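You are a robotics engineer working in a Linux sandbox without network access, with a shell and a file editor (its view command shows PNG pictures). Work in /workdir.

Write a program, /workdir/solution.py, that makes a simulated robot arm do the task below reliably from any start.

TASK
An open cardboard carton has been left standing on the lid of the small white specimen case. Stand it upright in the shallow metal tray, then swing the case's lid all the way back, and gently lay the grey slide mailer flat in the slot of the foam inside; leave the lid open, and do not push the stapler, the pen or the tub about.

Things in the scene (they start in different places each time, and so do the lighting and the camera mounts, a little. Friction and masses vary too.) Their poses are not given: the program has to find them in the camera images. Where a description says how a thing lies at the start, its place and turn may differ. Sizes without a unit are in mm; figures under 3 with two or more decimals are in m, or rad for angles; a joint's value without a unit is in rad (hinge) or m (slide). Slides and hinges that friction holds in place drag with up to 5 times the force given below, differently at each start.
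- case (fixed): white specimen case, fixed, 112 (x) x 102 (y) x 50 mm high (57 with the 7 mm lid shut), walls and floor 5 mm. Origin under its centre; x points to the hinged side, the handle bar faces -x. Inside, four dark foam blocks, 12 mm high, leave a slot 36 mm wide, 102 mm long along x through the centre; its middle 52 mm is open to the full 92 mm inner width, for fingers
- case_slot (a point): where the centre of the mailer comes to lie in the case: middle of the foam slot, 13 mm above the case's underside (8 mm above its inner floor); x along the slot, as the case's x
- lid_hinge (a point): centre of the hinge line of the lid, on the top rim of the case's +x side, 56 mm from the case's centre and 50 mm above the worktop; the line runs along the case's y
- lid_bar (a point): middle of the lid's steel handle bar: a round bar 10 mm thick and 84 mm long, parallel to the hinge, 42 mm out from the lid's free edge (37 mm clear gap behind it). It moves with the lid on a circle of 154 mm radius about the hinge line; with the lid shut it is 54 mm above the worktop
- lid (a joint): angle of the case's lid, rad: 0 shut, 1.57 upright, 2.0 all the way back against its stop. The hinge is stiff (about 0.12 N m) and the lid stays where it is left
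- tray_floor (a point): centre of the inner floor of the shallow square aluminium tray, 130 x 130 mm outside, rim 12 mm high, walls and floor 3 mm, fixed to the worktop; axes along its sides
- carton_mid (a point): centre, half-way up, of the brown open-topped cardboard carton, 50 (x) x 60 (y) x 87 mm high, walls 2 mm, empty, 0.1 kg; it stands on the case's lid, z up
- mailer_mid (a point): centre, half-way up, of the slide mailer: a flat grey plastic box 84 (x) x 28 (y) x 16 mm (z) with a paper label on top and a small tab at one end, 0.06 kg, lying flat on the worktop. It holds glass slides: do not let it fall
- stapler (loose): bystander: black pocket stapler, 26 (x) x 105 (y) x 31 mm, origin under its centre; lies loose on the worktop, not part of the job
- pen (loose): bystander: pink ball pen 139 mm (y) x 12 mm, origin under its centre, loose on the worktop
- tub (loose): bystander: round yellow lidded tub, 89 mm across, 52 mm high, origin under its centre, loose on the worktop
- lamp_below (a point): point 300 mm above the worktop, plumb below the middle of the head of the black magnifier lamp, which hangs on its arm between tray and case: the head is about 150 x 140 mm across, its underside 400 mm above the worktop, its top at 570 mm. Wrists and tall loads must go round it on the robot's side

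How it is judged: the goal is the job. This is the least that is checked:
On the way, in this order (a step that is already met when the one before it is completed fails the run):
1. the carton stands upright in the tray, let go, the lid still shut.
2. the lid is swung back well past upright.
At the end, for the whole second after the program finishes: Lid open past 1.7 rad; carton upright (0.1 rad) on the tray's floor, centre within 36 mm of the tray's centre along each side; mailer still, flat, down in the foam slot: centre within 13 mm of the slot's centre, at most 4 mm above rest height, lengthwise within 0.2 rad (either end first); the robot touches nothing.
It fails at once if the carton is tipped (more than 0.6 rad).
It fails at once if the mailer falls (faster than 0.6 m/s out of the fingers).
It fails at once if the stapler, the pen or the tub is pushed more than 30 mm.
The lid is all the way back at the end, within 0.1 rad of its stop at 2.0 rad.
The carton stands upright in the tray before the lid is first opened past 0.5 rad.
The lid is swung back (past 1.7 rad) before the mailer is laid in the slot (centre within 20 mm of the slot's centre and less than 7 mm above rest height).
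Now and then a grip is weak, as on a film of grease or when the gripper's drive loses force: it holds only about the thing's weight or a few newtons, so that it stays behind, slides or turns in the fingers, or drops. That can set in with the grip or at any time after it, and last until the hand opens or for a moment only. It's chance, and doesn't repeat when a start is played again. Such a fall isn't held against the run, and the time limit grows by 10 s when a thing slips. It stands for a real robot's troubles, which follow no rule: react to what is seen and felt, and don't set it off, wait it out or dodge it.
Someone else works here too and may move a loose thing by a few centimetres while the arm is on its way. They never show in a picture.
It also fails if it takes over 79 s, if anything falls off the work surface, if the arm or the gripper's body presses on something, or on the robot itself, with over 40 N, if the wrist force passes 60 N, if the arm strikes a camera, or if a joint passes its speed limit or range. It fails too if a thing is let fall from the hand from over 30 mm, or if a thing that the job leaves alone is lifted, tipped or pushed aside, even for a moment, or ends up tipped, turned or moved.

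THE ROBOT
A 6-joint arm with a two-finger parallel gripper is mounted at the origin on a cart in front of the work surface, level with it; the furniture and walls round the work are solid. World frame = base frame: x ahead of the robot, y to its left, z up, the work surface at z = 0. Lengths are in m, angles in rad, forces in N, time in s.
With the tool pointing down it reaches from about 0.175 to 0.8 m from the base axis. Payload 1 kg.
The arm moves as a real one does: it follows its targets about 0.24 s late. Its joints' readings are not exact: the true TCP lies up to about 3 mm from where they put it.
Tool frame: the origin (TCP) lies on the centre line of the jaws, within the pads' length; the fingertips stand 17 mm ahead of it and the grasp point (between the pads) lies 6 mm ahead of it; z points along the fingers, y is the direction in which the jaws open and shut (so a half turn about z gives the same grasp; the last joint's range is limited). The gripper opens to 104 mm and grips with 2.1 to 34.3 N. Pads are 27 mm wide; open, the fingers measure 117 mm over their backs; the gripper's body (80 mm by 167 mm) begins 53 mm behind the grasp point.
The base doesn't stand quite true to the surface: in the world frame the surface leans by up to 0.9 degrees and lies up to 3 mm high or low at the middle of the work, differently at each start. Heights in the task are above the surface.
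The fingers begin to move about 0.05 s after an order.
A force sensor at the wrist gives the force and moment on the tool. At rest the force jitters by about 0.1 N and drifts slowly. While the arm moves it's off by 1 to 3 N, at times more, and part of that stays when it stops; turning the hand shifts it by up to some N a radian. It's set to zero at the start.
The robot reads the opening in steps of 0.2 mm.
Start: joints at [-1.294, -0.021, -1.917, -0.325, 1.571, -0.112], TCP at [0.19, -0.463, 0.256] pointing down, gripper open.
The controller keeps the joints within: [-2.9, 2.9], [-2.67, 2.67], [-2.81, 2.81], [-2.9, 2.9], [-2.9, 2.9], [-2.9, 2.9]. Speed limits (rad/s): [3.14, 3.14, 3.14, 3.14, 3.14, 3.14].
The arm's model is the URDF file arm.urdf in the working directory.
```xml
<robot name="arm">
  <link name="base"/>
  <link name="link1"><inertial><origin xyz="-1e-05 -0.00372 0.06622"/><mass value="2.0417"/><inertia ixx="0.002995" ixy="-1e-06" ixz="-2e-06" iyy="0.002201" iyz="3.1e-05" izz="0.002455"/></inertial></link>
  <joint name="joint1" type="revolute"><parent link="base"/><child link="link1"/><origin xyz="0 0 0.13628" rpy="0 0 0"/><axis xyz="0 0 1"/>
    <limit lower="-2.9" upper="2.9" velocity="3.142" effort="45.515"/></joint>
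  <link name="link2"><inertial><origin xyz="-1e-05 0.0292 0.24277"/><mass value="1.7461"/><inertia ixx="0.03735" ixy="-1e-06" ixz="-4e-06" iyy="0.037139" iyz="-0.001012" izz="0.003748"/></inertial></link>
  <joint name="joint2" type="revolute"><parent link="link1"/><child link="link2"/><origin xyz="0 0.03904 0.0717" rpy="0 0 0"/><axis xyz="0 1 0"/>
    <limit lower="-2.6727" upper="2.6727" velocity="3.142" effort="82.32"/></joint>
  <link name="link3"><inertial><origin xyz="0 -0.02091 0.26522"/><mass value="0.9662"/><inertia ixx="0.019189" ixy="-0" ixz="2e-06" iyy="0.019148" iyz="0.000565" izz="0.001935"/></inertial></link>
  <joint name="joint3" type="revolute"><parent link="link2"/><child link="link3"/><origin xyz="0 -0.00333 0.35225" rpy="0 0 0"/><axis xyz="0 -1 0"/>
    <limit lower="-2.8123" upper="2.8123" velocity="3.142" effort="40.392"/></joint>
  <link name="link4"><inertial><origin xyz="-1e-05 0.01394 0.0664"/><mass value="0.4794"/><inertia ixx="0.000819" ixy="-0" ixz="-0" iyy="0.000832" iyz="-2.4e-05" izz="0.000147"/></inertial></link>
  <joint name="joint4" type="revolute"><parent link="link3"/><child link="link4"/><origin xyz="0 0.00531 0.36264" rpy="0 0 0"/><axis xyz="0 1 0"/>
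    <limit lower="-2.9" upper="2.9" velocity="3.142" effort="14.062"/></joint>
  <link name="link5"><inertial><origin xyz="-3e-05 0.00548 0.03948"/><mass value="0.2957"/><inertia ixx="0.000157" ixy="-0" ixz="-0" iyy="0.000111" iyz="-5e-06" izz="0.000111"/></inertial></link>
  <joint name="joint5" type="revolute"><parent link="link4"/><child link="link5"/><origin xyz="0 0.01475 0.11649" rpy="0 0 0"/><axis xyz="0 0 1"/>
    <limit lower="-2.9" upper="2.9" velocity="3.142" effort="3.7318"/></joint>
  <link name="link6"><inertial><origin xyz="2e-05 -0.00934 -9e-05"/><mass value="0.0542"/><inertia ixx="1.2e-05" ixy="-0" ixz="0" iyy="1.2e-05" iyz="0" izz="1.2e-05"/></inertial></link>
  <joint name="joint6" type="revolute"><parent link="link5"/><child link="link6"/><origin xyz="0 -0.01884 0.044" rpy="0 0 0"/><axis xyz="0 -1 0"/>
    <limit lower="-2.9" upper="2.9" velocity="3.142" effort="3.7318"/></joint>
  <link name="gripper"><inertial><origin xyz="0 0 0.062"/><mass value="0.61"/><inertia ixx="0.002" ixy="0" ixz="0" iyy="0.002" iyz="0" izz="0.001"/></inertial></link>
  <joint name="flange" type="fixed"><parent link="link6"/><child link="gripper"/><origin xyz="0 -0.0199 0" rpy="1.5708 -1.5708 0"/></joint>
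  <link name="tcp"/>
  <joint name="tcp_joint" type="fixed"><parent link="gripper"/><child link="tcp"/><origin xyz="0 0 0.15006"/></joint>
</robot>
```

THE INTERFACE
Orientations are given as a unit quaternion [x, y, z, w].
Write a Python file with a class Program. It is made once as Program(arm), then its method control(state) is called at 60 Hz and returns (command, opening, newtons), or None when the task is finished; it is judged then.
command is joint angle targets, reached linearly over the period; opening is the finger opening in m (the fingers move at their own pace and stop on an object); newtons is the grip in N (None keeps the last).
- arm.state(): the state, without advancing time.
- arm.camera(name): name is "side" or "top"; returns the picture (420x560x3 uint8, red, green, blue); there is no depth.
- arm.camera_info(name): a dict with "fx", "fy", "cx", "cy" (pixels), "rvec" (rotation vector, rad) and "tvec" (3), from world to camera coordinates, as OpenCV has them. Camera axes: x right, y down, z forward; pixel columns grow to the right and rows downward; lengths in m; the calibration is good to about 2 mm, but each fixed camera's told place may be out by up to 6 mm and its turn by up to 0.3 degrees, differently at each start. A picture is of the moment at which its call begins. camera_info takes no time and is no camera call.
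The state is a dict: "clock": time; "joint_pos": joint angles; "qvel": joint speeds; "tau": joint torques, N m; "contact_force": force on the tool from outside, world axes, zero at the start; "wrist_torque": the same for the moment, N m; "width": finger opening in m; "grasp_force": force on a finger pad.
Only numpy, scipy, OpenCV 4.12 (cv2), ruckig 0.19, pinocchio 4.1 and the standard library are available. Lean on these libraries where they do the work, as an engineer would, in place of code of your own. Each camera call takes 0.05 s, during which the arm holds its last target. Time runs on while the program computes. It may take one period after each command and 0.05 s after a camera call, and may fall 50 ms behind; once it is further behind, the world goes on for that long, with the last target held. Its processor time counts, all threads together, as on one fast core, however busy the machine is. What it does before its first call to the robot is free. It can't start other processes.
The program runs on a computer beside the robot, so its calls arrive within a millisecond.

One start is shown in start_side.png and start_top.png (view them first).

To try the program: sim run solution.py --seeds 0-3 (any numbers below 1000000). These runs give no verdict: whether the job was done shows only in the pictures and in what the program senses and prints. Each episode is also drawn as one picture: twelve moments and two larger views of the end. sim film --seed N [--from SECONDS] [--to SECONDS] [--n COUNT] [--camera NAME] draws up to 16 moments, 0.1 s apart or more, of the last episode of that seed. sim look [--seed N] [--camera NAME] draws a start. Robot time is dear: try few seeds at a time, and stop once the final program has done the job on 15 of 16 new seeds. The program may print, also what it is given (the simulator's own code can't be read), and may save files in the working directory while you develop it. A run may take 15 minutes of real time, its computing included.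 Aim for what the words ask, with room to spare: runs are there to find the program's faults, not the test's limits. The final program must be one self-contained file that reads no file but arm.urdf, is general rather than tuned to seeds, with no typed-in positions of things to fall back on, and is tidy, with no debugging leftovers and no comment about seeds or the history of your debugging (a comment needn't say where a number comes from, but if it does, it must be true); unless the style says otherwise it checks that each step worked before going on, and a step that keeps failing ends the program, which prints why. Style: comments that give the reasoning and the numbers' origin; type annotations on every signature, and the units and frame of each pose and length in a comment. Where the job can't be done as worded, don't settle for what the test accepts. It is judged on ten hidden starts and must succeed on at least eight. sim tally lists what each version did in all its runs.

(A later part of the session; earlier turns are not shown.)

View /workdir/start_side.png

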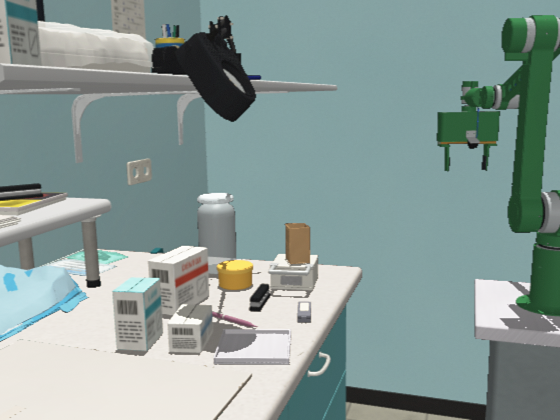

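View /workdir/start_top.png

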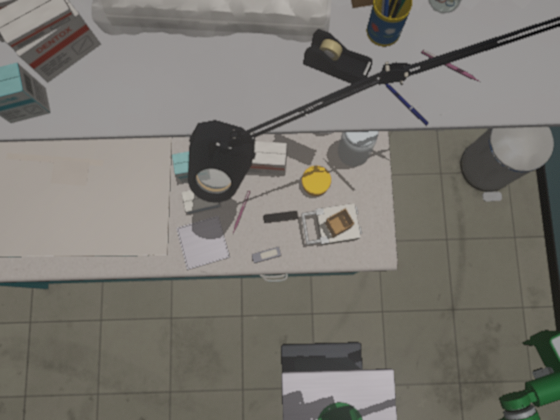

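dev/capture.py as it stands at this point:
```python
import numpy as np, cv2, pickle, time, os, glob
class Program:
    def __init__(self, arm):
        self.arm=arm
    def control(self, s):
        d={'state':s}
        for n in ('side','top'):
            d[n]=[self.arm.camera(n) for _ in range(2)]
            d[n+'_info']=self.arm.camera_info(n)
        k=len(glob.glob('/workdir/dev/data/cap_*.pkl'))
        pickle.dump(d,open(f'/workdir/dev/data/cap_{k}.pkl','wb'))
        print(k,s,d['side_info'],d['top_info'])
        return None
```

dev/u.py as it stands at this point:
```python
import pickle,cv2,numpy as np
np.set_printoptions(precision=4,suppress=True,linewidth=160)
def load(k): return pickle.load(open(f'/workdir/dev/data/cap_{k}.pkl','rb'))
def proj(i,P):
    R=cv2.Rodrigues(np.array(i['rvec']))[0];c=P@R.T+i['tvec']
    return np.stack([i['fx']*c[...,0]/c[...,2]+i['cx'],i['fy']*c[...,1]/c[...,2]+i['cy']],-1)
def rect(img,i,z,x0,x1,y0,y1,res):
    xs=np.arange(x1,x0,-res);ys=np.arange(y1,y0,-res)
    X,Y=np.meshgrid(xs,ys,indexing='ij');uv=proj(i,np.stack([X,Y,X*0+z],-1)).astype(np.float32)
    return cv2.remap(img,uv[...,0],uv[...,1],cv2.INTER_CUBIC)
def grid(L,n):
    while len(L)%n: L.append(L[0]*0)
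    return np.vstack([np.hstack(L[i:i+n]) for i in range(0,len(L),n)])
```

```bash
cd /workdir; cat > dev/a_vision.py <<'E'
"""Stand the carton in the tray, swing the case's lid back and lay the slide mailer in the foam.

The cameras find things by matching the outlines of box models to the pictures' edges. That is
only good to about a centimetre, so the fingers then feel the lid, the handle bar and a wall of
the case; those touches fix the case, and with it the top camera, in the arm's own readings.

Units are m, rad, N and s unless a comment says mm or pixels. A "pose" is [x, y, z, yaw] in the
world frame. For a thing it is the point under its centre and the heading of its x axis; for the
hand, which always points down, it is the TCP and the heading along which the jaws open.
"""

from __future__ import annotations

import itertools
from collections import deque
from collections.abc import Callable, Generator, Sequence
from typing import Any, NamedTuple, TypeVar

import cv2
import numpy as np
import pinocchio as pin
import ruckig
from scipy import fft

Array = np.ndarray
T = TypeVar("T")
Steps = Generator[None, None, T]  # a piece of work that yields once per control period

PERIOD = 1 / 60

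# Sizes from the task's description, m. Heights are above the worktop, x and y in the case's frame.
TIP = 0.017  # fingertips ahead of the TCP
LID_TOP = 0.057
CASE_FLOOR = 0.005
WALL_Y, WALL_THICK, WALL_TOP = 0.0485, 0.005, 0.050  # mid-plane of a side wall
HINGE = np.array([0.056, 0.0, 0.050])
BAR = np.array([-0.098, 0.0, 0.054])  # with the lid shut
BAR_THICK = 0.010
LID_STOP = 2.0  # rad
TRAY_FLOOR = 0.003
CARTON_X, CARTON_Y, CARTON_HIGH = 0.050, 0.060, 0.087
MAILER_WIDE = 0.028
LAMP_UNDERSIDE = 0.400

# Where things are looked for: the part of the worktop ahead of the cart that the hand reaches
# pointing down. Centre and half sizes, world frame, m.
FIELD_CENTRE = np.array([0.58, 0.15, 0.0])
FIELD_REACH = (0.18, 0.40)


class Setback(Exception):
    """A step did not work; the hand can back off and try it again."""


class Failure(Exception):
    """The job cannot go on."""


# ------------------------------------------------------------------------------------ models


class Part(NamedTuple):
    """A convex piece of a thing, matched to a picture by its outline."""

    corners: Array  # (n, 3), the thing's frame, m
    tone: int = 0  # -1 darker than its surroundings, +1 brighter, 0 either
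    camera: str = ""  # the only camera that sees it well, if not both


class Fit(NamedTuple):
    pose: Array
    score: float  # about 1 per camera for a clear outline, under 0.4 for clutter


def block(x: Sequence[float], y: Sequence[float], z: Sequence[float]) -> Array:
    """Corners (m) of a box or rectangle from its extents in mm."""
    return np.array(list(itertools.product(x, y, z))) / 1000


def swung(points: Array, angle: float) -> Array:
    """Where points of the shut lid (case frame, m) are with the lid at `angle`."""
    return (points - HINGE) @ pin.exp3(np.array([0.0, angle, 0.0])).T + HINGE


def placed(poses: Array, points: Array) -> Array:
    """World positions (..., n, 3) of `points` (n, 3) of a thing at each of `poses` (..., 4)."""
    x, y, z, yaw = np.moveaxis(poses, -1, 0)[..., None]
    cos, sin = np.cos(yaw), np.sin(yaw)
    u, v, w = points.T
    return np.stack([x + cos * u - sin * v, y + sin * u + cos * v, z + w], axis=-1)


def to_world(pose: Array, point: Sequence[float]) -> Array:
    """World position of one point given in the frame of a thing at `pose`."""
    return placed(pose, np.array([point], float))[0]


def to_local(pose: Array, point: Array) -> Array:
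    """A world position in the frame of a thing at `pose`."""
    return to_world(np.array([0, 0, 0, -pose[3]]), point[:3] - pose[:3])


def wrap(angle: float, period: float = np.pi) -> float:
    """`angle` reduced to within half a `period` of zero."""
    return (angle + period / 2) % period - period / 2


# Sizes are the task's, except the mailer's label, the handle's arms and the plate on the case's
# front, which were measured in pictures.
CARTON = [Part(block((-25, 25), (-30, 30), (0, 87)), -1)]
MAILER = [
    Part(block((-42, 42), (-14, 14), (0, 16)), -1),
    Part(block((-34, 16), (-9.5, 9.5), (16,)), +1),
]
TRAY = [
    Part(block((-65, 65), (-65, 65), (0, 12))),
    Part(block((-64, 64), (-64, 64), (12,)), 0, "side"),
    Part(block((-62, 62), (-62, 62), (3,))),
]
LID = [
    Part(block((-56, 56), (-51, 51), (57,))),
    Part(block((-103, -93), (-46, 46), (54,)), 0, "top"),
    Part(block((-103, -93), (-46, 46), (50, 58)), 0, "side"),
    Part(block((-93, -56), (38, 46), (54,))),
    Part(block((-93, -56), (-46, -38), (54,))),
]
CASE_BODY = [
    Part(block((-56,), (-25, 25), (10, 32)), -1, "side"),
    Part(block((-56, 56), (-51, 51), (0, 50)), 0, "side"),
]
FOAM = [
    Part(block(x, y, (17,)), -1, "top")
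    for x in ((-51, -26), (26, 51))
    for y in ((-46, -18), (18, 46))
]


# ------------------------------------------------------------------------------------ vision


def edge_field(image: Array) -> Array:
    """Per pixel: the brightness gradient (2 channels) and the edge direction without its sign,
    as cosine and sine of twice the angle (2 channels).

    Both are divided by the local edge strength, so that a faint edge in shade counts nearly as
    much as a bright one. Changes of hue are weighed apart from changes of brightness: they are
    faint between the white things and the worktop, but shadows hardly cause them.
    """
    log = np.log(cv2.GaussianBlur(image.astype(np.float32), (0, 0), 0.5) + 30)
    red, green, blue = cv2.split(log)

    def slope(plane: Array) -> Array:
        return (cv2.Scharr(plane, -1, 1, 0) + 1j * cv2.Scharr(plane, -1, 0, 1)) / 32

    def evened(planes: list[Array], noise: float) -> tuple[Array, Array]:
        slopes = [slope(plane) for plane in planes]
        size = np.sqrt(sum(np.abs(s) ** 2 for s in slopes)) + 1e-6
        level = cv2.GaussianBlur(size, (0, 0), 1.5) + noise
        return slopes[0] / level, sum(s * s for s in slopes) / (size * level)

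    signed, by_light = evened([(red + green + blue) / 3], 0.015)
    _, by_hue = evened([red - green, blue - green], 0.008)
    unsigned = 0.65 * (by_light + by_hue)
    return np.dstack([signed.real, signed.imag, unsigned.real, unsigned.imag]).astype(np.float32)


class View:
    """One picture with its camera. `shift` (world, m) corrects the camera's told place."""

    def __init__(self, name: str, image: Array, info: dict[str, Any], shift: Array) -> None:
        self.name = name
        self.image = image
        self.edges = edge_field(image)
        self.rotation = cv2.Rodrigues(np.asarray(info["rvec"], float))[0]  # world to camera
        self.told_eye = -self.rotation.T @ np.asarray(info["tvec"], float)  # world, m
        self.shift = shift
        self.focal = np.array([info["fx"], info["fy"]])  # pixels
        self.centre = np.array([info["cx"], info["cy"]])  # pixels

    def project(self, points: Array) -> Array:
        """Pixels of world points."""
        seen = (points - self.told_eye - self.shift) @ self.rotation.T
        return seen[..., :2] / seen[..., 2:] * self.focal + self.centre

    def lift(self, pixel: Array, height: float) -> Array:
        """The world point at `height` that is seen at `pixel`."""
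        eye = self.told_eye + self.shift
        ray = np.append((pixel - self.centre) / self.focal, 1) @ self.rotation
        return eye + ray * (height - eye[2]) / ray[2]

    def outline(self, model: list[Part], pose: Array) -> tuple[Array, Array]:
        """Points (thing's frame) along the model's outlines and the edge field due at each."""
        points, due = [], []
        for part in model:
            if part.camera not in ("", self.name):
                continue
            pixels = self.project(placed(pose, part.corners))
            hull = cv2.convexHull(pixels.astype(np.float32), returnPoints=False)[:, 0]
            for a, b in zip(hull, np.roll(hull, -1)):
                du, dv = pixels[b] - pixels[a]
                count = int(np.hypot(du, dv) / 1.5)  # edges are blurred over about 1.5 pixels
                share = (np.arange(count)[:, None] + 0.5) / max(count, 1)
                points.append(part.corners[a] + share * (part.corners[b] - part.corners[a]))
                inward = np.arctan2(du, -dv)
                signed = [part.tone * np.cos(inward), part.tone * np.sin(inward), 0, 0]
                unsigned = [0, 0, np.cos(2 * inward), np.sin(2 * inward)]
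                due += [signed if part.tone else unsigned] * count
        return np.vstack(points), np.array(due, np.float32) / len(due)

    def scores(self, model: list[Part], poses: Array) -> Array:
        """How well the model fits at each of some neighbouring poses (n, 4)."""
        points, due = self.outline(model, poses[len(poses) // 2])
        pixels = self.project(placed(poses, points)).astype(np.float32)
        found = cv2.remap(self.edges, pixels, None, cv2.INTER_LINEAR)
        return found.reshape(len(poses), -1) @ due.ravel()

    def score(self, model: list[Part], pose: Array) -> float:
        return float(self.scores(model, pose[None])[0])

    def candidates(
        self, model: list[Part], centre: Array, reach: Sequence[float], yaws: Array, count: int
    ) -> list[Array]:
        """The best rough poses within `reach` (x, y) of the world point `centre`.

        For the top camera only: from above, an outline hardly changes with its place, so one
        template for each yaw can be slid over the picture.
        """
        stamps = []
        for yaw in yaws:
            pose = np.append(centre, yaw)
            points, due = self.outline(model, pose)
            offsets = self.project(placed(pose, points)) - self.project(centre)
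            stamps.append((np.rint(offsets).astype(int), due))
        rim = max(np.abs(offsets).max() for offsets, _ in stamps)
        bounds = self.project(centre + block((-1e3, 1e3), (-1e3, 1e3), (0,)) * [*reach, 0])
        low = np.maximum(np.floor(bounds.min(0)).astype(int), rim)
        high = np.minimum(np.ceil(bounds.max(0)).astype(int), np.array(self.edges.shape[1::-1]) - rim)
        crop = self.edges[low[1] - rim : high[1] + rim, low[0] - rim : high[0] + rim]
        used = np.flatnonzero(stamps[0][1].any(axis=0))
        planes = np.moveaxis(cv2.GaussianBlur(crop, (0, 0), 0.6), 2, 0)[used]
        shape = [fft.next_fast_len(n, real=True) for n in planes.shape[1:]]
        spectrum = fft.rfft2(planes, shape)
        maps = np.empty((len(yaws), *(high - low)[::-1]), np.float32)
        for match, (offsets, due) in zip(maps, stamps):
            stamp = np.zeros((2 * rim + 1, 2 * rim + 1, len(used)), np.float32)
            np.add.at(stamp, (offsets[:, 1] + rim, offsets[:, 0] + rim), due[:, used])
            product = spectrum * fft.rfft2(np.moveaxis(stamp, 2, 0), shape).conj()
            match[:] = fft.irfft2(product.sum(0), shape)[: match.shape[0], : match.shape[1]]
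        poses = []
        for _ in range(count):
            i, v, u = np.unravel_index(maps.argmax(), maps.shape)
            poses.append(np.append(self.lift(low + (u, v), centre[2]), yaws[i]))
            alike = np.cos(yaws - yaws[i]) > np.cos(0.2)
            maps[alike, max(v - 2, 0) : v + 3, max(u - 2, 0) : u + 3] = -1
        return poses

    def biggest_blob(self, mask: Array, height: float, least: int) -> Array | None:
        """Pixels (n, 2) of the biggest patch of `mask` over the field that is at least `least`
        pixels across, taken to lie at `height`."""
        disc = cv2.getStructuringElement(cv2.MORPH_ELLIPSE, (least, least))
        solid = cv2.morphologyEx(mask, cv2.MORPH_OPEN, disc)
        count, labels, stats, centres = cv2.connectedComponentsWithStats(solid)
        for i in sorted(range(1, count), key=lambda k: -stats[k, cv2.CC_STAT_AREA]):
            if np.all(np.abs(self.lift(centres[i], height) - FIELD_CENTRE)[:2] < FIELD_REACH):
                return np.argwhere(labels == i)[:, ::-1]
        return None


FLAT = np.array([0.001, 0.001, 0.0, 0.02])  # pose steps for sliding and turning on a surface
ACROSS = np.array([0.001, 0.0, 0.001, 0.0])  # pose steps across the side camera's line of sight


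def refine(views: list[View], model: list[Part], pose: Array, step: Array, rounds: int = 3) -> Fit:
    """Grid search round `pose`, two steps each way, with the step halved in each round."""
    grid = np.array(list(itertools.product(*[np.arange(-2, 3) * s if s else [0.0] for s in step])))
    for k in range(rounds):
        poses = pose + grid / 2**k
        scores = sum(view.scores(model, poses) for view in views)
        pose = poses[scores.argmax()]
    return Fit(pose, float(scores.max()))


class Sight:
    """Both cameras' pictures of one moment, and the things found in them."""

    def __init__(self, top: View, side: View) -> None:
        self.top, self.side = top, side

    def best(self, model: list[Part], poses: list[Array], slack: float, trust: float = 1) -> Fit:
        """The top camera's candidate that the side camera, weighed by `trust`, bears out best.

        Shadows mimic outlines from one direction but not from two. The cameras may disagree
        by three times `slack` (mm).
        """
        fits = []
        for pose in poses:
            above = refine([self.top], model, pose, FLAT, 1)
            beside = refine([self.side], model, above.pose, slack * ACROSS, 2)
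            fits.append(Fit(above.pose, above.score + trust * beside.score))
        winner = max(fits, key=lambda fit: fit.score)
        return Fit(refine([self.top], model, winner.pose, FLAT).pose, winner.score)

    def carton(self, floor: Callable[[Array], float]) -> Fit:
        """The carton, standing at the height that `floor` gives for its place."""
        # Brown: between the red print and the yellow tub in hue, and more saturated than shadows.
        hsv = cv2.cvtColor(self.top.image, cv2.COLOR_RGB2HSV)
        blob = self.top.biggest_blob(cv2.inRange(hsv, (9, 70, 35), (20, 205, 255)), 0.1, 7)
        if blob is None:
            raise Setback("the carton is not to be seen")
        middle = blob.mean(axis=0)
        base = floor(self.top.lift(middle, 0.08))
        centre = self.top.lift(middle, base + CARTON_HIGH / 2) - (0, 0, CARTON_HIGH / 2)
        poses = self.top.candidates(CARTON, centre, (0.02, 0.02), np.arange(0, np.pi, 0.1), 4)
        return max((refine([self.top], CARTON, p, FLAT, 4) for p in poses), key=lambda f: f.score)

    def side_error(self, carton: Array) -> Array:
        """How far (world, m) from the top camera's `carton` pose the side camera sees it.

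        The search spans both cameras' errors: 6 mm and 0.3 degrees at 1.5 m each, 28 mm in all.
        """
        starts = carton + block((-20, -10, 0, 10, 20), (0,), (-20, -10, 0, 10, 20)) @ np.eye(3, 4)
        fits = [refine([self.side], CARTON, start, 2 * ACROSS, 1) for start in starts]
        rough = max(fits, key=lambda fit: fit.score).pose
        return (refine([self.side], CARTON, rough, ACROSS).pose - carton)[:3]

    def shut_case(self, near: Array, reach: float) -> Fit:
        """The shut case, within `reach` of the world point `near`."""
        model = CASE_BODY + LID
        poses = self.top.candidates(model, near, (reach, reach), np.arange(0, 2 * np.pi, 0.06), 14)
        return refine([self.top, self.side], model, self.best(model, poses, 1).pose, FLAT)

    def tray(self, case: Array) -> Fit:
        poses = self.top.candidates(TRAY, FIELD_CENTRE, FIELD_REACH, np.arange(0, np.pi / 2, 0.07), 40)
        # The lid is a square of much the same size; the two cannot overlap.
        return self.best(TRAY, [p for p in poses if np.hypot(*(p - case)[:2]) > 0.11][:20], 3)

    def mailer(self, centre: Array, reach: Sequence[float]) -> Fit:
        """The mailer, lying flat within `reach` (x, y) of the world point `centre`."""
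        poses = self.top.candidates(MAILER, centre, reach, np.arange(0, 2 * np.pi, 0.13), 10)
        return self.best(MAILER, poses, 1.5, 0.5)  # other things may hide it from the side

    def lid_angle(self, case: Array) -> float:
        angles = np.arange(0, LID_STOP + 0.11, 0.02)
        lids = [[part._replace(corners=swung(part.corners, a)) for part in LID] for a in angles]
        scores = [self.top.score(lid, case) + self.side.score(lid, case) for lid in lids]
        return float(angles[np.argmax(scores)])

    def lamp_front(self) -> Array:
        """The point (world, m) of the lamp's underside that is nearest the robot."""
        grey = cv2.cvtColor(self.top.image, cv2.COLOR_RGB2GRAY)
        blob = self.top.biggest_blob(cv2.inRange(grey, 0, 75), LAMP_UNDERSIDE, 3)
        if blob is None:
            raise Setback("the lamp is not to be seen")
        edge = cv2.convexHull(blob.astype(np.int32))[:, 0]
        return min((self.top.lift(pixel, LAMP_UNDERSIDE) for pixel in edge), key=lambda p: p[0])
E
sim run dev/capture.py --seeds 12-31 | tail -1
cd dev; cat > t1.py <<'E'
from u import *
from a_vision import *
import time,sys
cv2.setNumThreads(1)
def draw(im,v,model,pose,col,o,s):
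    for p in model:
        if p.camera not in('',v.name):continue
        px=(v.project(placed(pose,p.corners))-o+.5)*s-.5
        cv2.polylines(im,[cv2.convexHull((px*16).astype(np.int32))],True,col,1,cv2.LINE_AA,4)
if __name__=='__main__':
  L=[];S=[]
  for k in range(32):
    d=load(k);ts=[time.process_time()];tick=lambda:ts.append(time.process_time())
    s=Sight(*[View(n,d[n][0],d[n+'_info'],np.zeros(3)) for n in('top','side')]);tick()
    ca=s.carton(lambda p:.057);e=s.side_error(ca.pose);s.side.shift=-e;tick()
    cs=s.shut_case(ca.pose[:3]*[1,1,0],.045);tick()
    tr=s.tray(cs.pose);tick();ma=s.mailer(FIELD_CENTRE,FIELD_REACH);tick();la=s.lid_angle(cs.pose);tick();lf=s.lamp_front()
    print(k,(e*1000).round(),np.array([f.score for f in(ca,cs,tr,ma)]).round(2),'case',cs.pose[[0,1,3]],'tray',tr.pose[:2],'m',ma.pose[:2],la,lf[:2],np.diff(ts).round(2) if k<2 else '')
    o=np.array([160,185]);z=2.6;im=cv2.resize(d['top'][0][185:295,160:400,::-1],None,fx=z,fy=z,interpolation=cv2.INTER_CUBIC)
    for M,f in((CARTON,ca),(LID,cs),(TRAY[:1],tr),(MAILER[:1],ma)):draw(im,s.top,M,f.pose,(0,0,255),o,z)
    cv2.putText(im,str(k),(5,20),0,.7,(255,0,0));L.append(im)
  cv2.imwrite('T.png',grid(L[:18],3));cv2.imwrite('S.png',grid(L[18:],3))
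E
python3 t1.py
```

View /workdir/dev/T.png

View /workdir/dev/S.png

```text
20 run
0 [-2.  0. -9.] [1.07 1.41 1.52 1.67] case [ 0.5798 -0.0676  4.61  ] tray [0.5206 0.3646] m [0.5168 0.1727] 0.0 [0.5417 0.1128] [0.13 0.1  0.51 0.41 0.24 0.37]
1 [0. 0. 3.] [1.19 1.41 1.56 1.33] case [ 0.4958 -0.0564  4.675 ] tray [0.5294 0.3974] m [0.5238 0.0945] 0.02 [0.4632 0.213 ] [0.09 0.09 0.52 0.38 0.21 0.42]
2 [ 5.  0. -8.] [1.16 1.21 1.53 1.44] case [0.5165 0.04   4.825 ] tray [0.5323 0.3565] m [0.5179 0.2063] 0.04 [0.5149 0.1669] 
3 [0. 0. 4.] [1.19 1.56 1.67 1.44] case [ 0.6205 -0.0946  4.68  ] tray [0.5201 0.3866] m [0.519  0.1697] 0.0 [0.5337 0.1633] 
4 [10.  0. -2.] [1.2  1.49 1.82 1.54] case [ 0.5105 -0.1132  4.68  ] tray [0.5367 0.4039] m [0.6071 0.1109] 0.0 [0.467  0.1244] 
5 [ 2.  0. -4.] [1.15 1.59 1.71 1.62] case [ 0.5685 -0.0502  4.645 ] tray [0.5305 0.3729] m [0.494  0.2186] 0.02 [0.538  0.0982] 
6 [-3.  0.  4.] [1.28 1.37 1.68 1.37] case [ 0.5284 -0.0934  4.78  ] tray [0.507  0.4088] m [0.5891 0.1084] 0.0 [0.5696 0.1301] 
7 [ 0.  0. -1.] [1.18 1.49 1.81 1.69] case [ 0.507  -0.0586  4.905 ] tray [0.5191 0.3693] m [0.5462 0.1164] 0.0 [ 0.6581 -0.0383] 
8 [-1.  0.  8.] [1.29 1.6  1.87 1.43] case [0.5043 0.0448 4.655 ] tray [0.514  0.3729] m [0.6062 0.036 ] 0.0 [0.4475 0.168 ] 
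9 [  1.   0. -13.] [1.16 1.54 1.58 1.36] case [ 0.5848 -0.0233  4.92  ] tray [0.5303 0.3661] m [0.6159 0.1573] 0.0 [0.4527 0.2278] 
10 [22.  0.  0.] [1.15 1.35 1.52 1.19] case [ 0.6124 -0.0527  4.925 ] tray [0.5104 0.3885] m [0.5225 0.1147] 0.0 [0.4089 0.1611] 
11 [ 3.  0. -6.] [1.21 1.38 1.34 1.3 ] case [ 0.5458 -0.1024  4.53  ] tray [0.5368 0.3812] m [0.497  0.0984] 0.0 [0.5652 0.2733] 
12 [ 3.  0. -0.] [1.08 1.43 1.59 1.64] case [ 0.5855 -0.0152  4.745 ] tray [0.528  0.3713] m [0.4741 0.2124] 0.0 [0.5367 0.178 ] 
13 [4. 0. 4.] [1.07 1.54 1.62 1.53] case [ 0.5952 -0.0427  4.57  ] tray [0.5056 0.3963] m [0.5203 0.0966] 0.0 [0.5214 0.1736] 
14 [-2.  0. -4.] [1.26 1.34 1.47 1.56] case [0.5359 0.0369 4.525 ] tray [0.5345 0.4136] m [0.6464 0.1261] 0.0 [0.5553 0.2681] 
15 [-7.  0.  1.] [1.25 1.52 1.83 1.55] case [0.5619 0.0598 4.935 ] tray [0.5216 0.4118] m [0.6468 0.1802] 0.06 [0.5583 0.2719] 
16 [3. 0. 6.] [1.21 1.4  1.92 1.38] case [ 0.5218 -0.117   4.65  ] tray [0.5098 0.3996] m [0.4759 0.2339] 0.0 [0.4954 0.1705] 
17 [-2.  0. -1.] [1.18 1.47 1.65 1.62] case [ 0.5534 -0.0538  4.74  ] tray [0.5191 0.4082] m [0.4991 0.1915] 0.0 [0.533  0.1749] 
18 [6. 0. 5.] [1.16 1.49 1.62 1.44] case [ 0.5353 -0.0518  4.475 ] tray [0.5105 0.3952] m [0.6107 0.1414] 0.0 [0.4451 0.1618] 
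19 [ 3.  0. -2.] [1.15 1.45 1.59 1.71] case [ 0.5553 -0.0548  4.825 ] tray [0.5461 0.3939] m [0.6259 0.1673] 0.0 [0.4367 0.157 ] 
20 [7. 0. 5.] [1.19 1.48 1.45 1.4 ] case [ 0.5424 -0.0486  4.51  ] tray [0.5321 0.3697] m [0.5255 0.1424] 0.0 [0.4237 0.2185] 
21 [-10.   0.  -1.] [1.27 1.47 1.26 1.37] case [ 0.5672 -0.0175  4.955 ] tray [0.5187 0.4069] m [0.4931 0.2461] 0.04 [0.5652 0.294 ] 
22 [ 4.  0. -1.] [1.2  1.38 1.66 1.3 ] case [ 0.541  -0.0616  4.89  ] tray [0.5223 0.3775] m [0.4735 0.1974] 0.02 [0.5396 0.1812] 
23 [ 1.  0. -2.] [1.18 1.45 1.91 1.63] case [ 0.5272 -0.1096  4.83  ] tray [0.5314 0.3596] m [0.5305 0.1489] 0.0 [0.522  0.1754] 
24 [2. 0. 2.] [1.2  1.21 1.5  1.11] case [ 0.529  -0.0023  4.55  ] tray [0.5287 0.4106] m [0.5803 0.1584] 0.0 [0.5721 0.3013] 
25 [5. 0. 5.] [1.15 1.21 1.66 1.43] case [ 0.5698 -0.0327  4.73  ] tray [0.528 0.392] m [0.6063 0.1532] 0.0 [ 0.6421 -0.0312] 
26 [ 6.  0. -4.] [1.22 1.5  1.78 1.66] case [ 0.6116 -0.0501  4.735 ] tray [0.5182 0.3374] m [0.5589 0.1109] 0.0 [0.5226 0.1764] 
27 [-9.  0. -4.] [1.19 1.46 1.56 1.4 ] case [ 0.5321 -0.0165  4.855 ] tray [0.5236 0.3701] m [0.5043 0.1773] 0.0 [0.5395 0.1714] 
28 [ 1.  0. -6.] [1.15 1.5  1.39 1.52] case [0.5243 0.0041 4.485 ] tray [0.5305 0.3959] m [0.5177 0.1349] 0.0 [0.5251 0.1315] 
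29 [-1.  0.  0.] [1.14 1.35 1.59 1.44] case [ 0.5916 -0.0564  4.625 ] tray [0.5159 0.4166] m [0.6205 0.1491] 0.0 [0.4412 0.1499] 
30 [14.  0.  1.] [1.17 1.47 1.63 1.64] case [0.5223 0.0303 4.895 ] tray [0.5075 0.3936] m [0.4833 0.2571] 0.04 [0.5236 0.1837] 
31 [-10.   0.   3.] [1.05 1.23 1.52 1.41] case [ 0.5899 -0.0394  4.47  ] tray [0.5351 0.4216] m [0.4828 0.1924] 0.04 [0.5198 0.1476]
```

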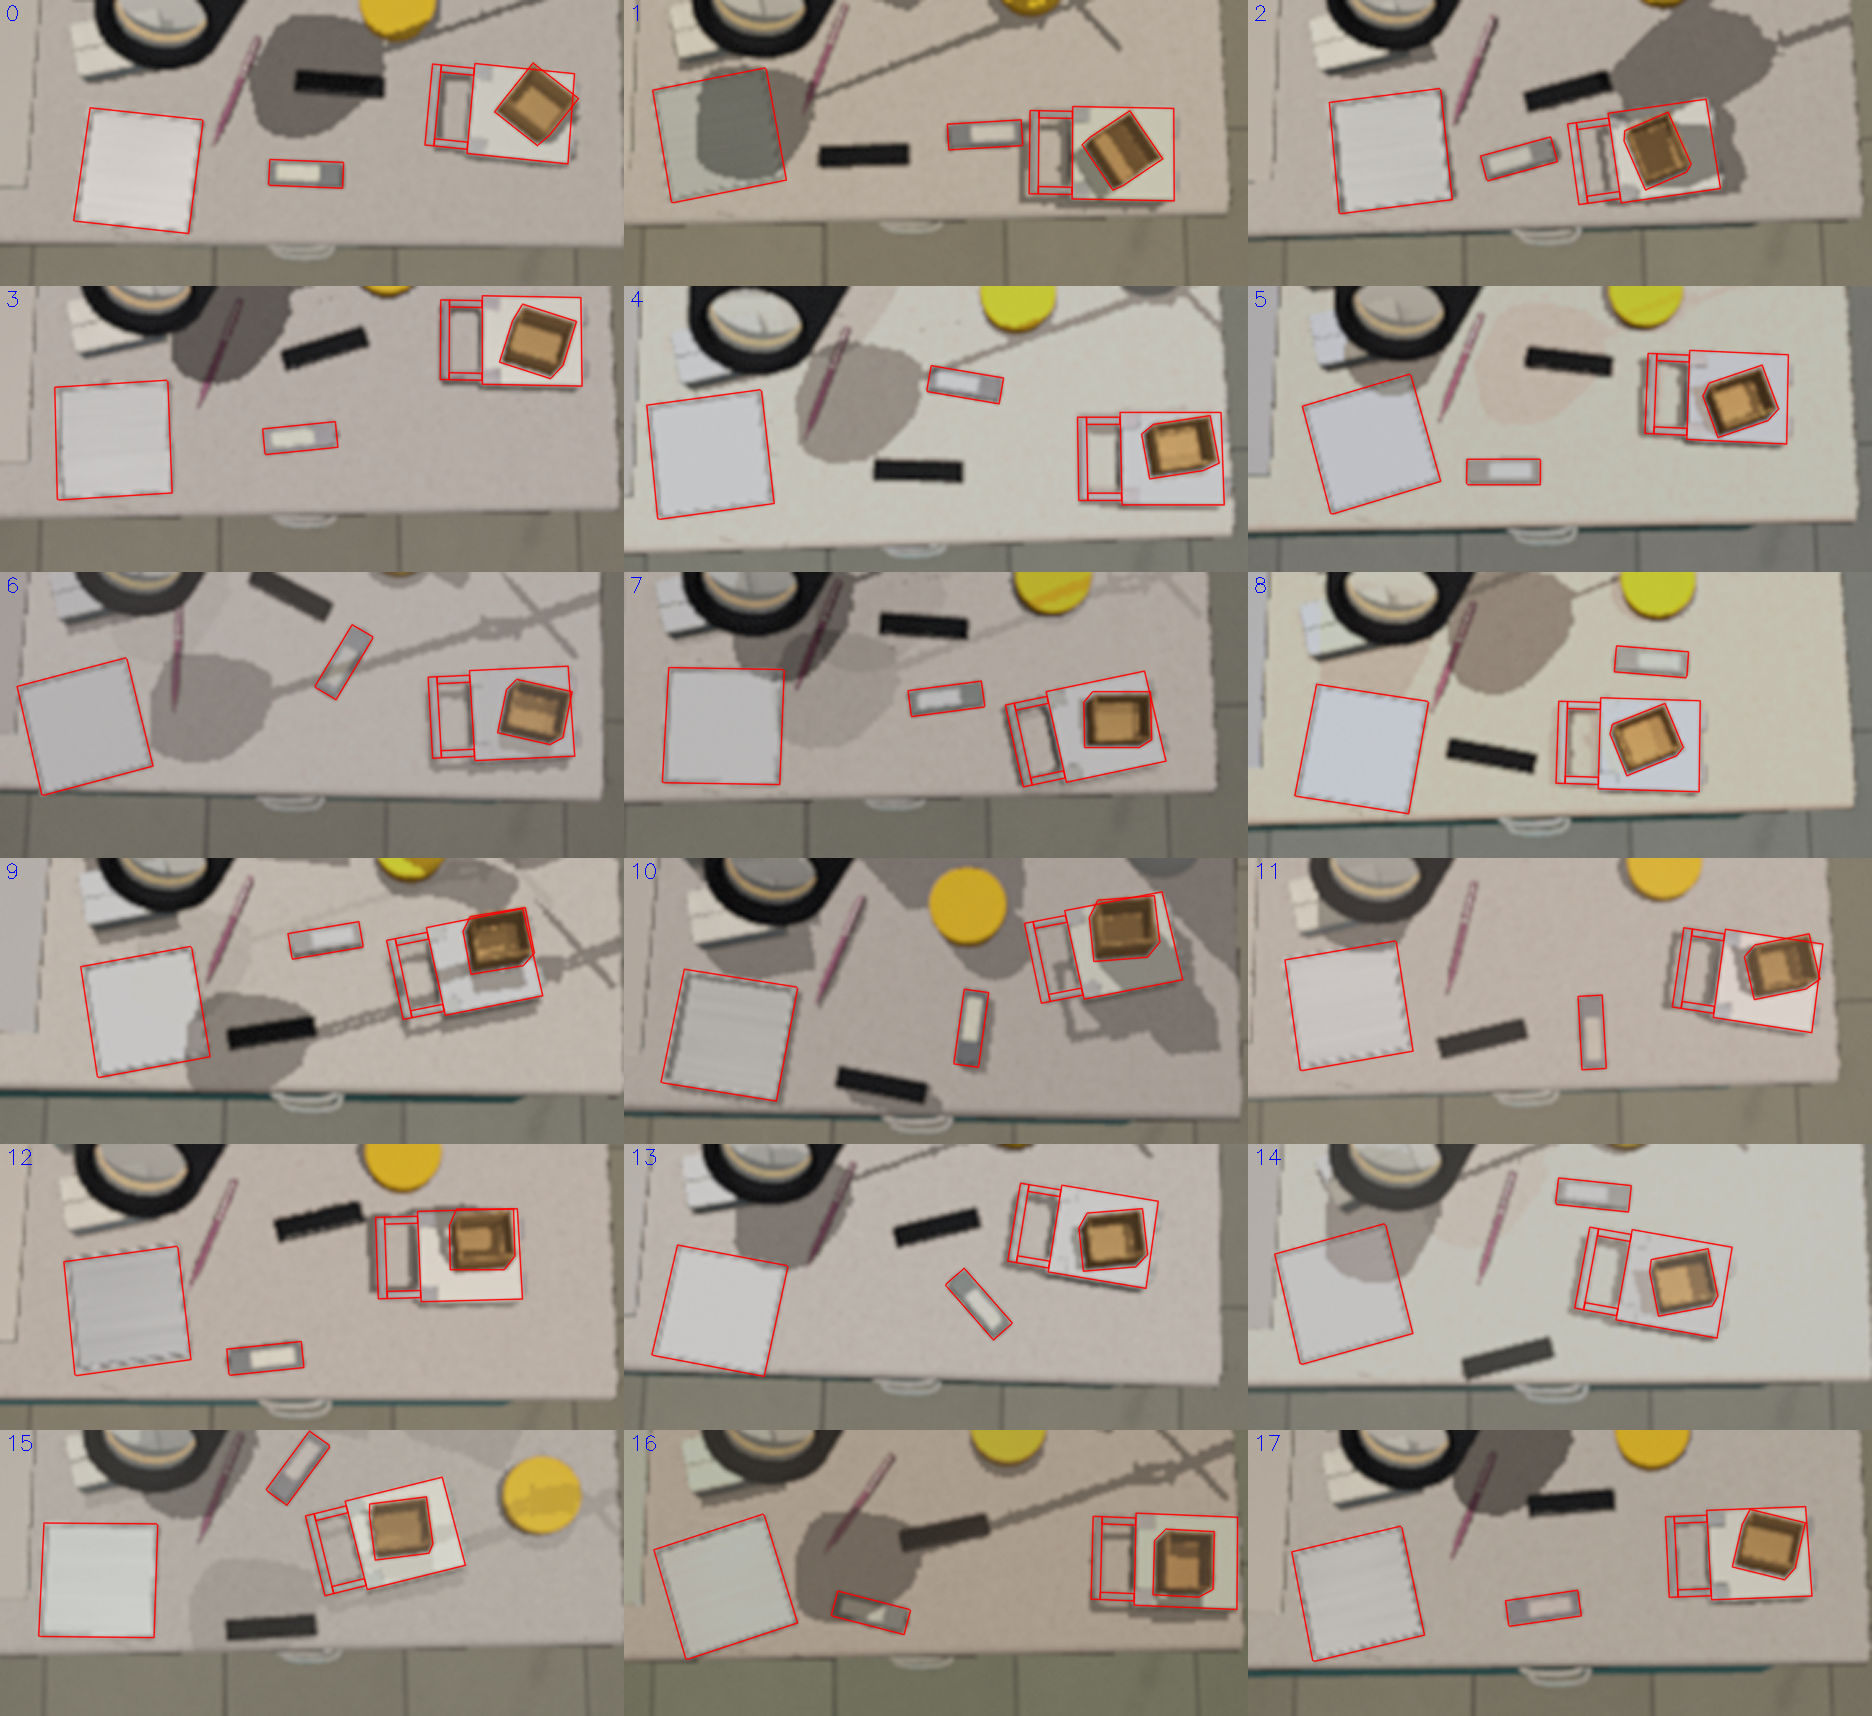

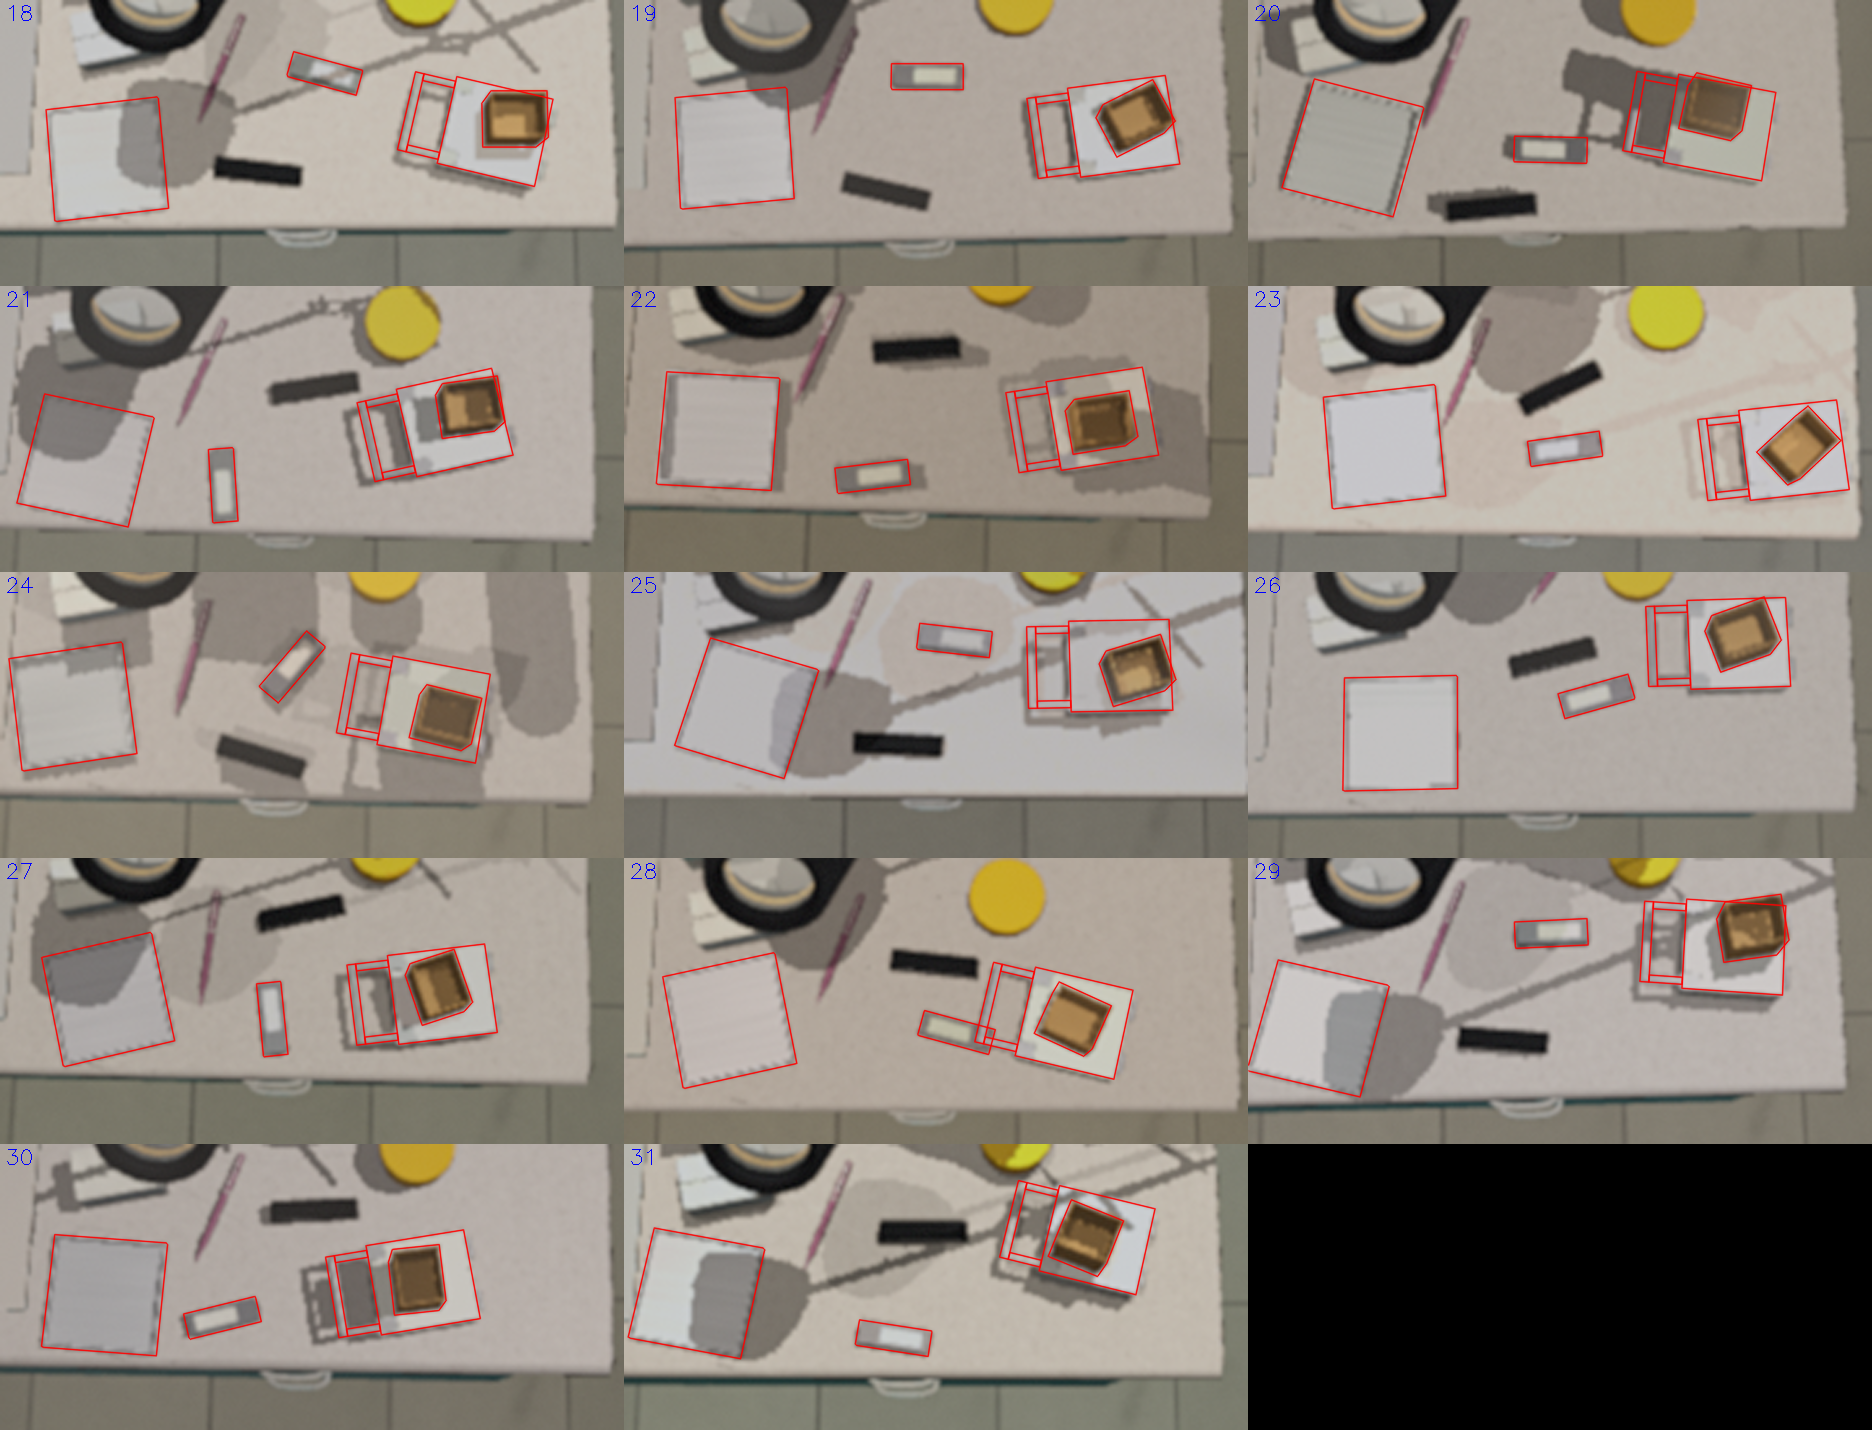

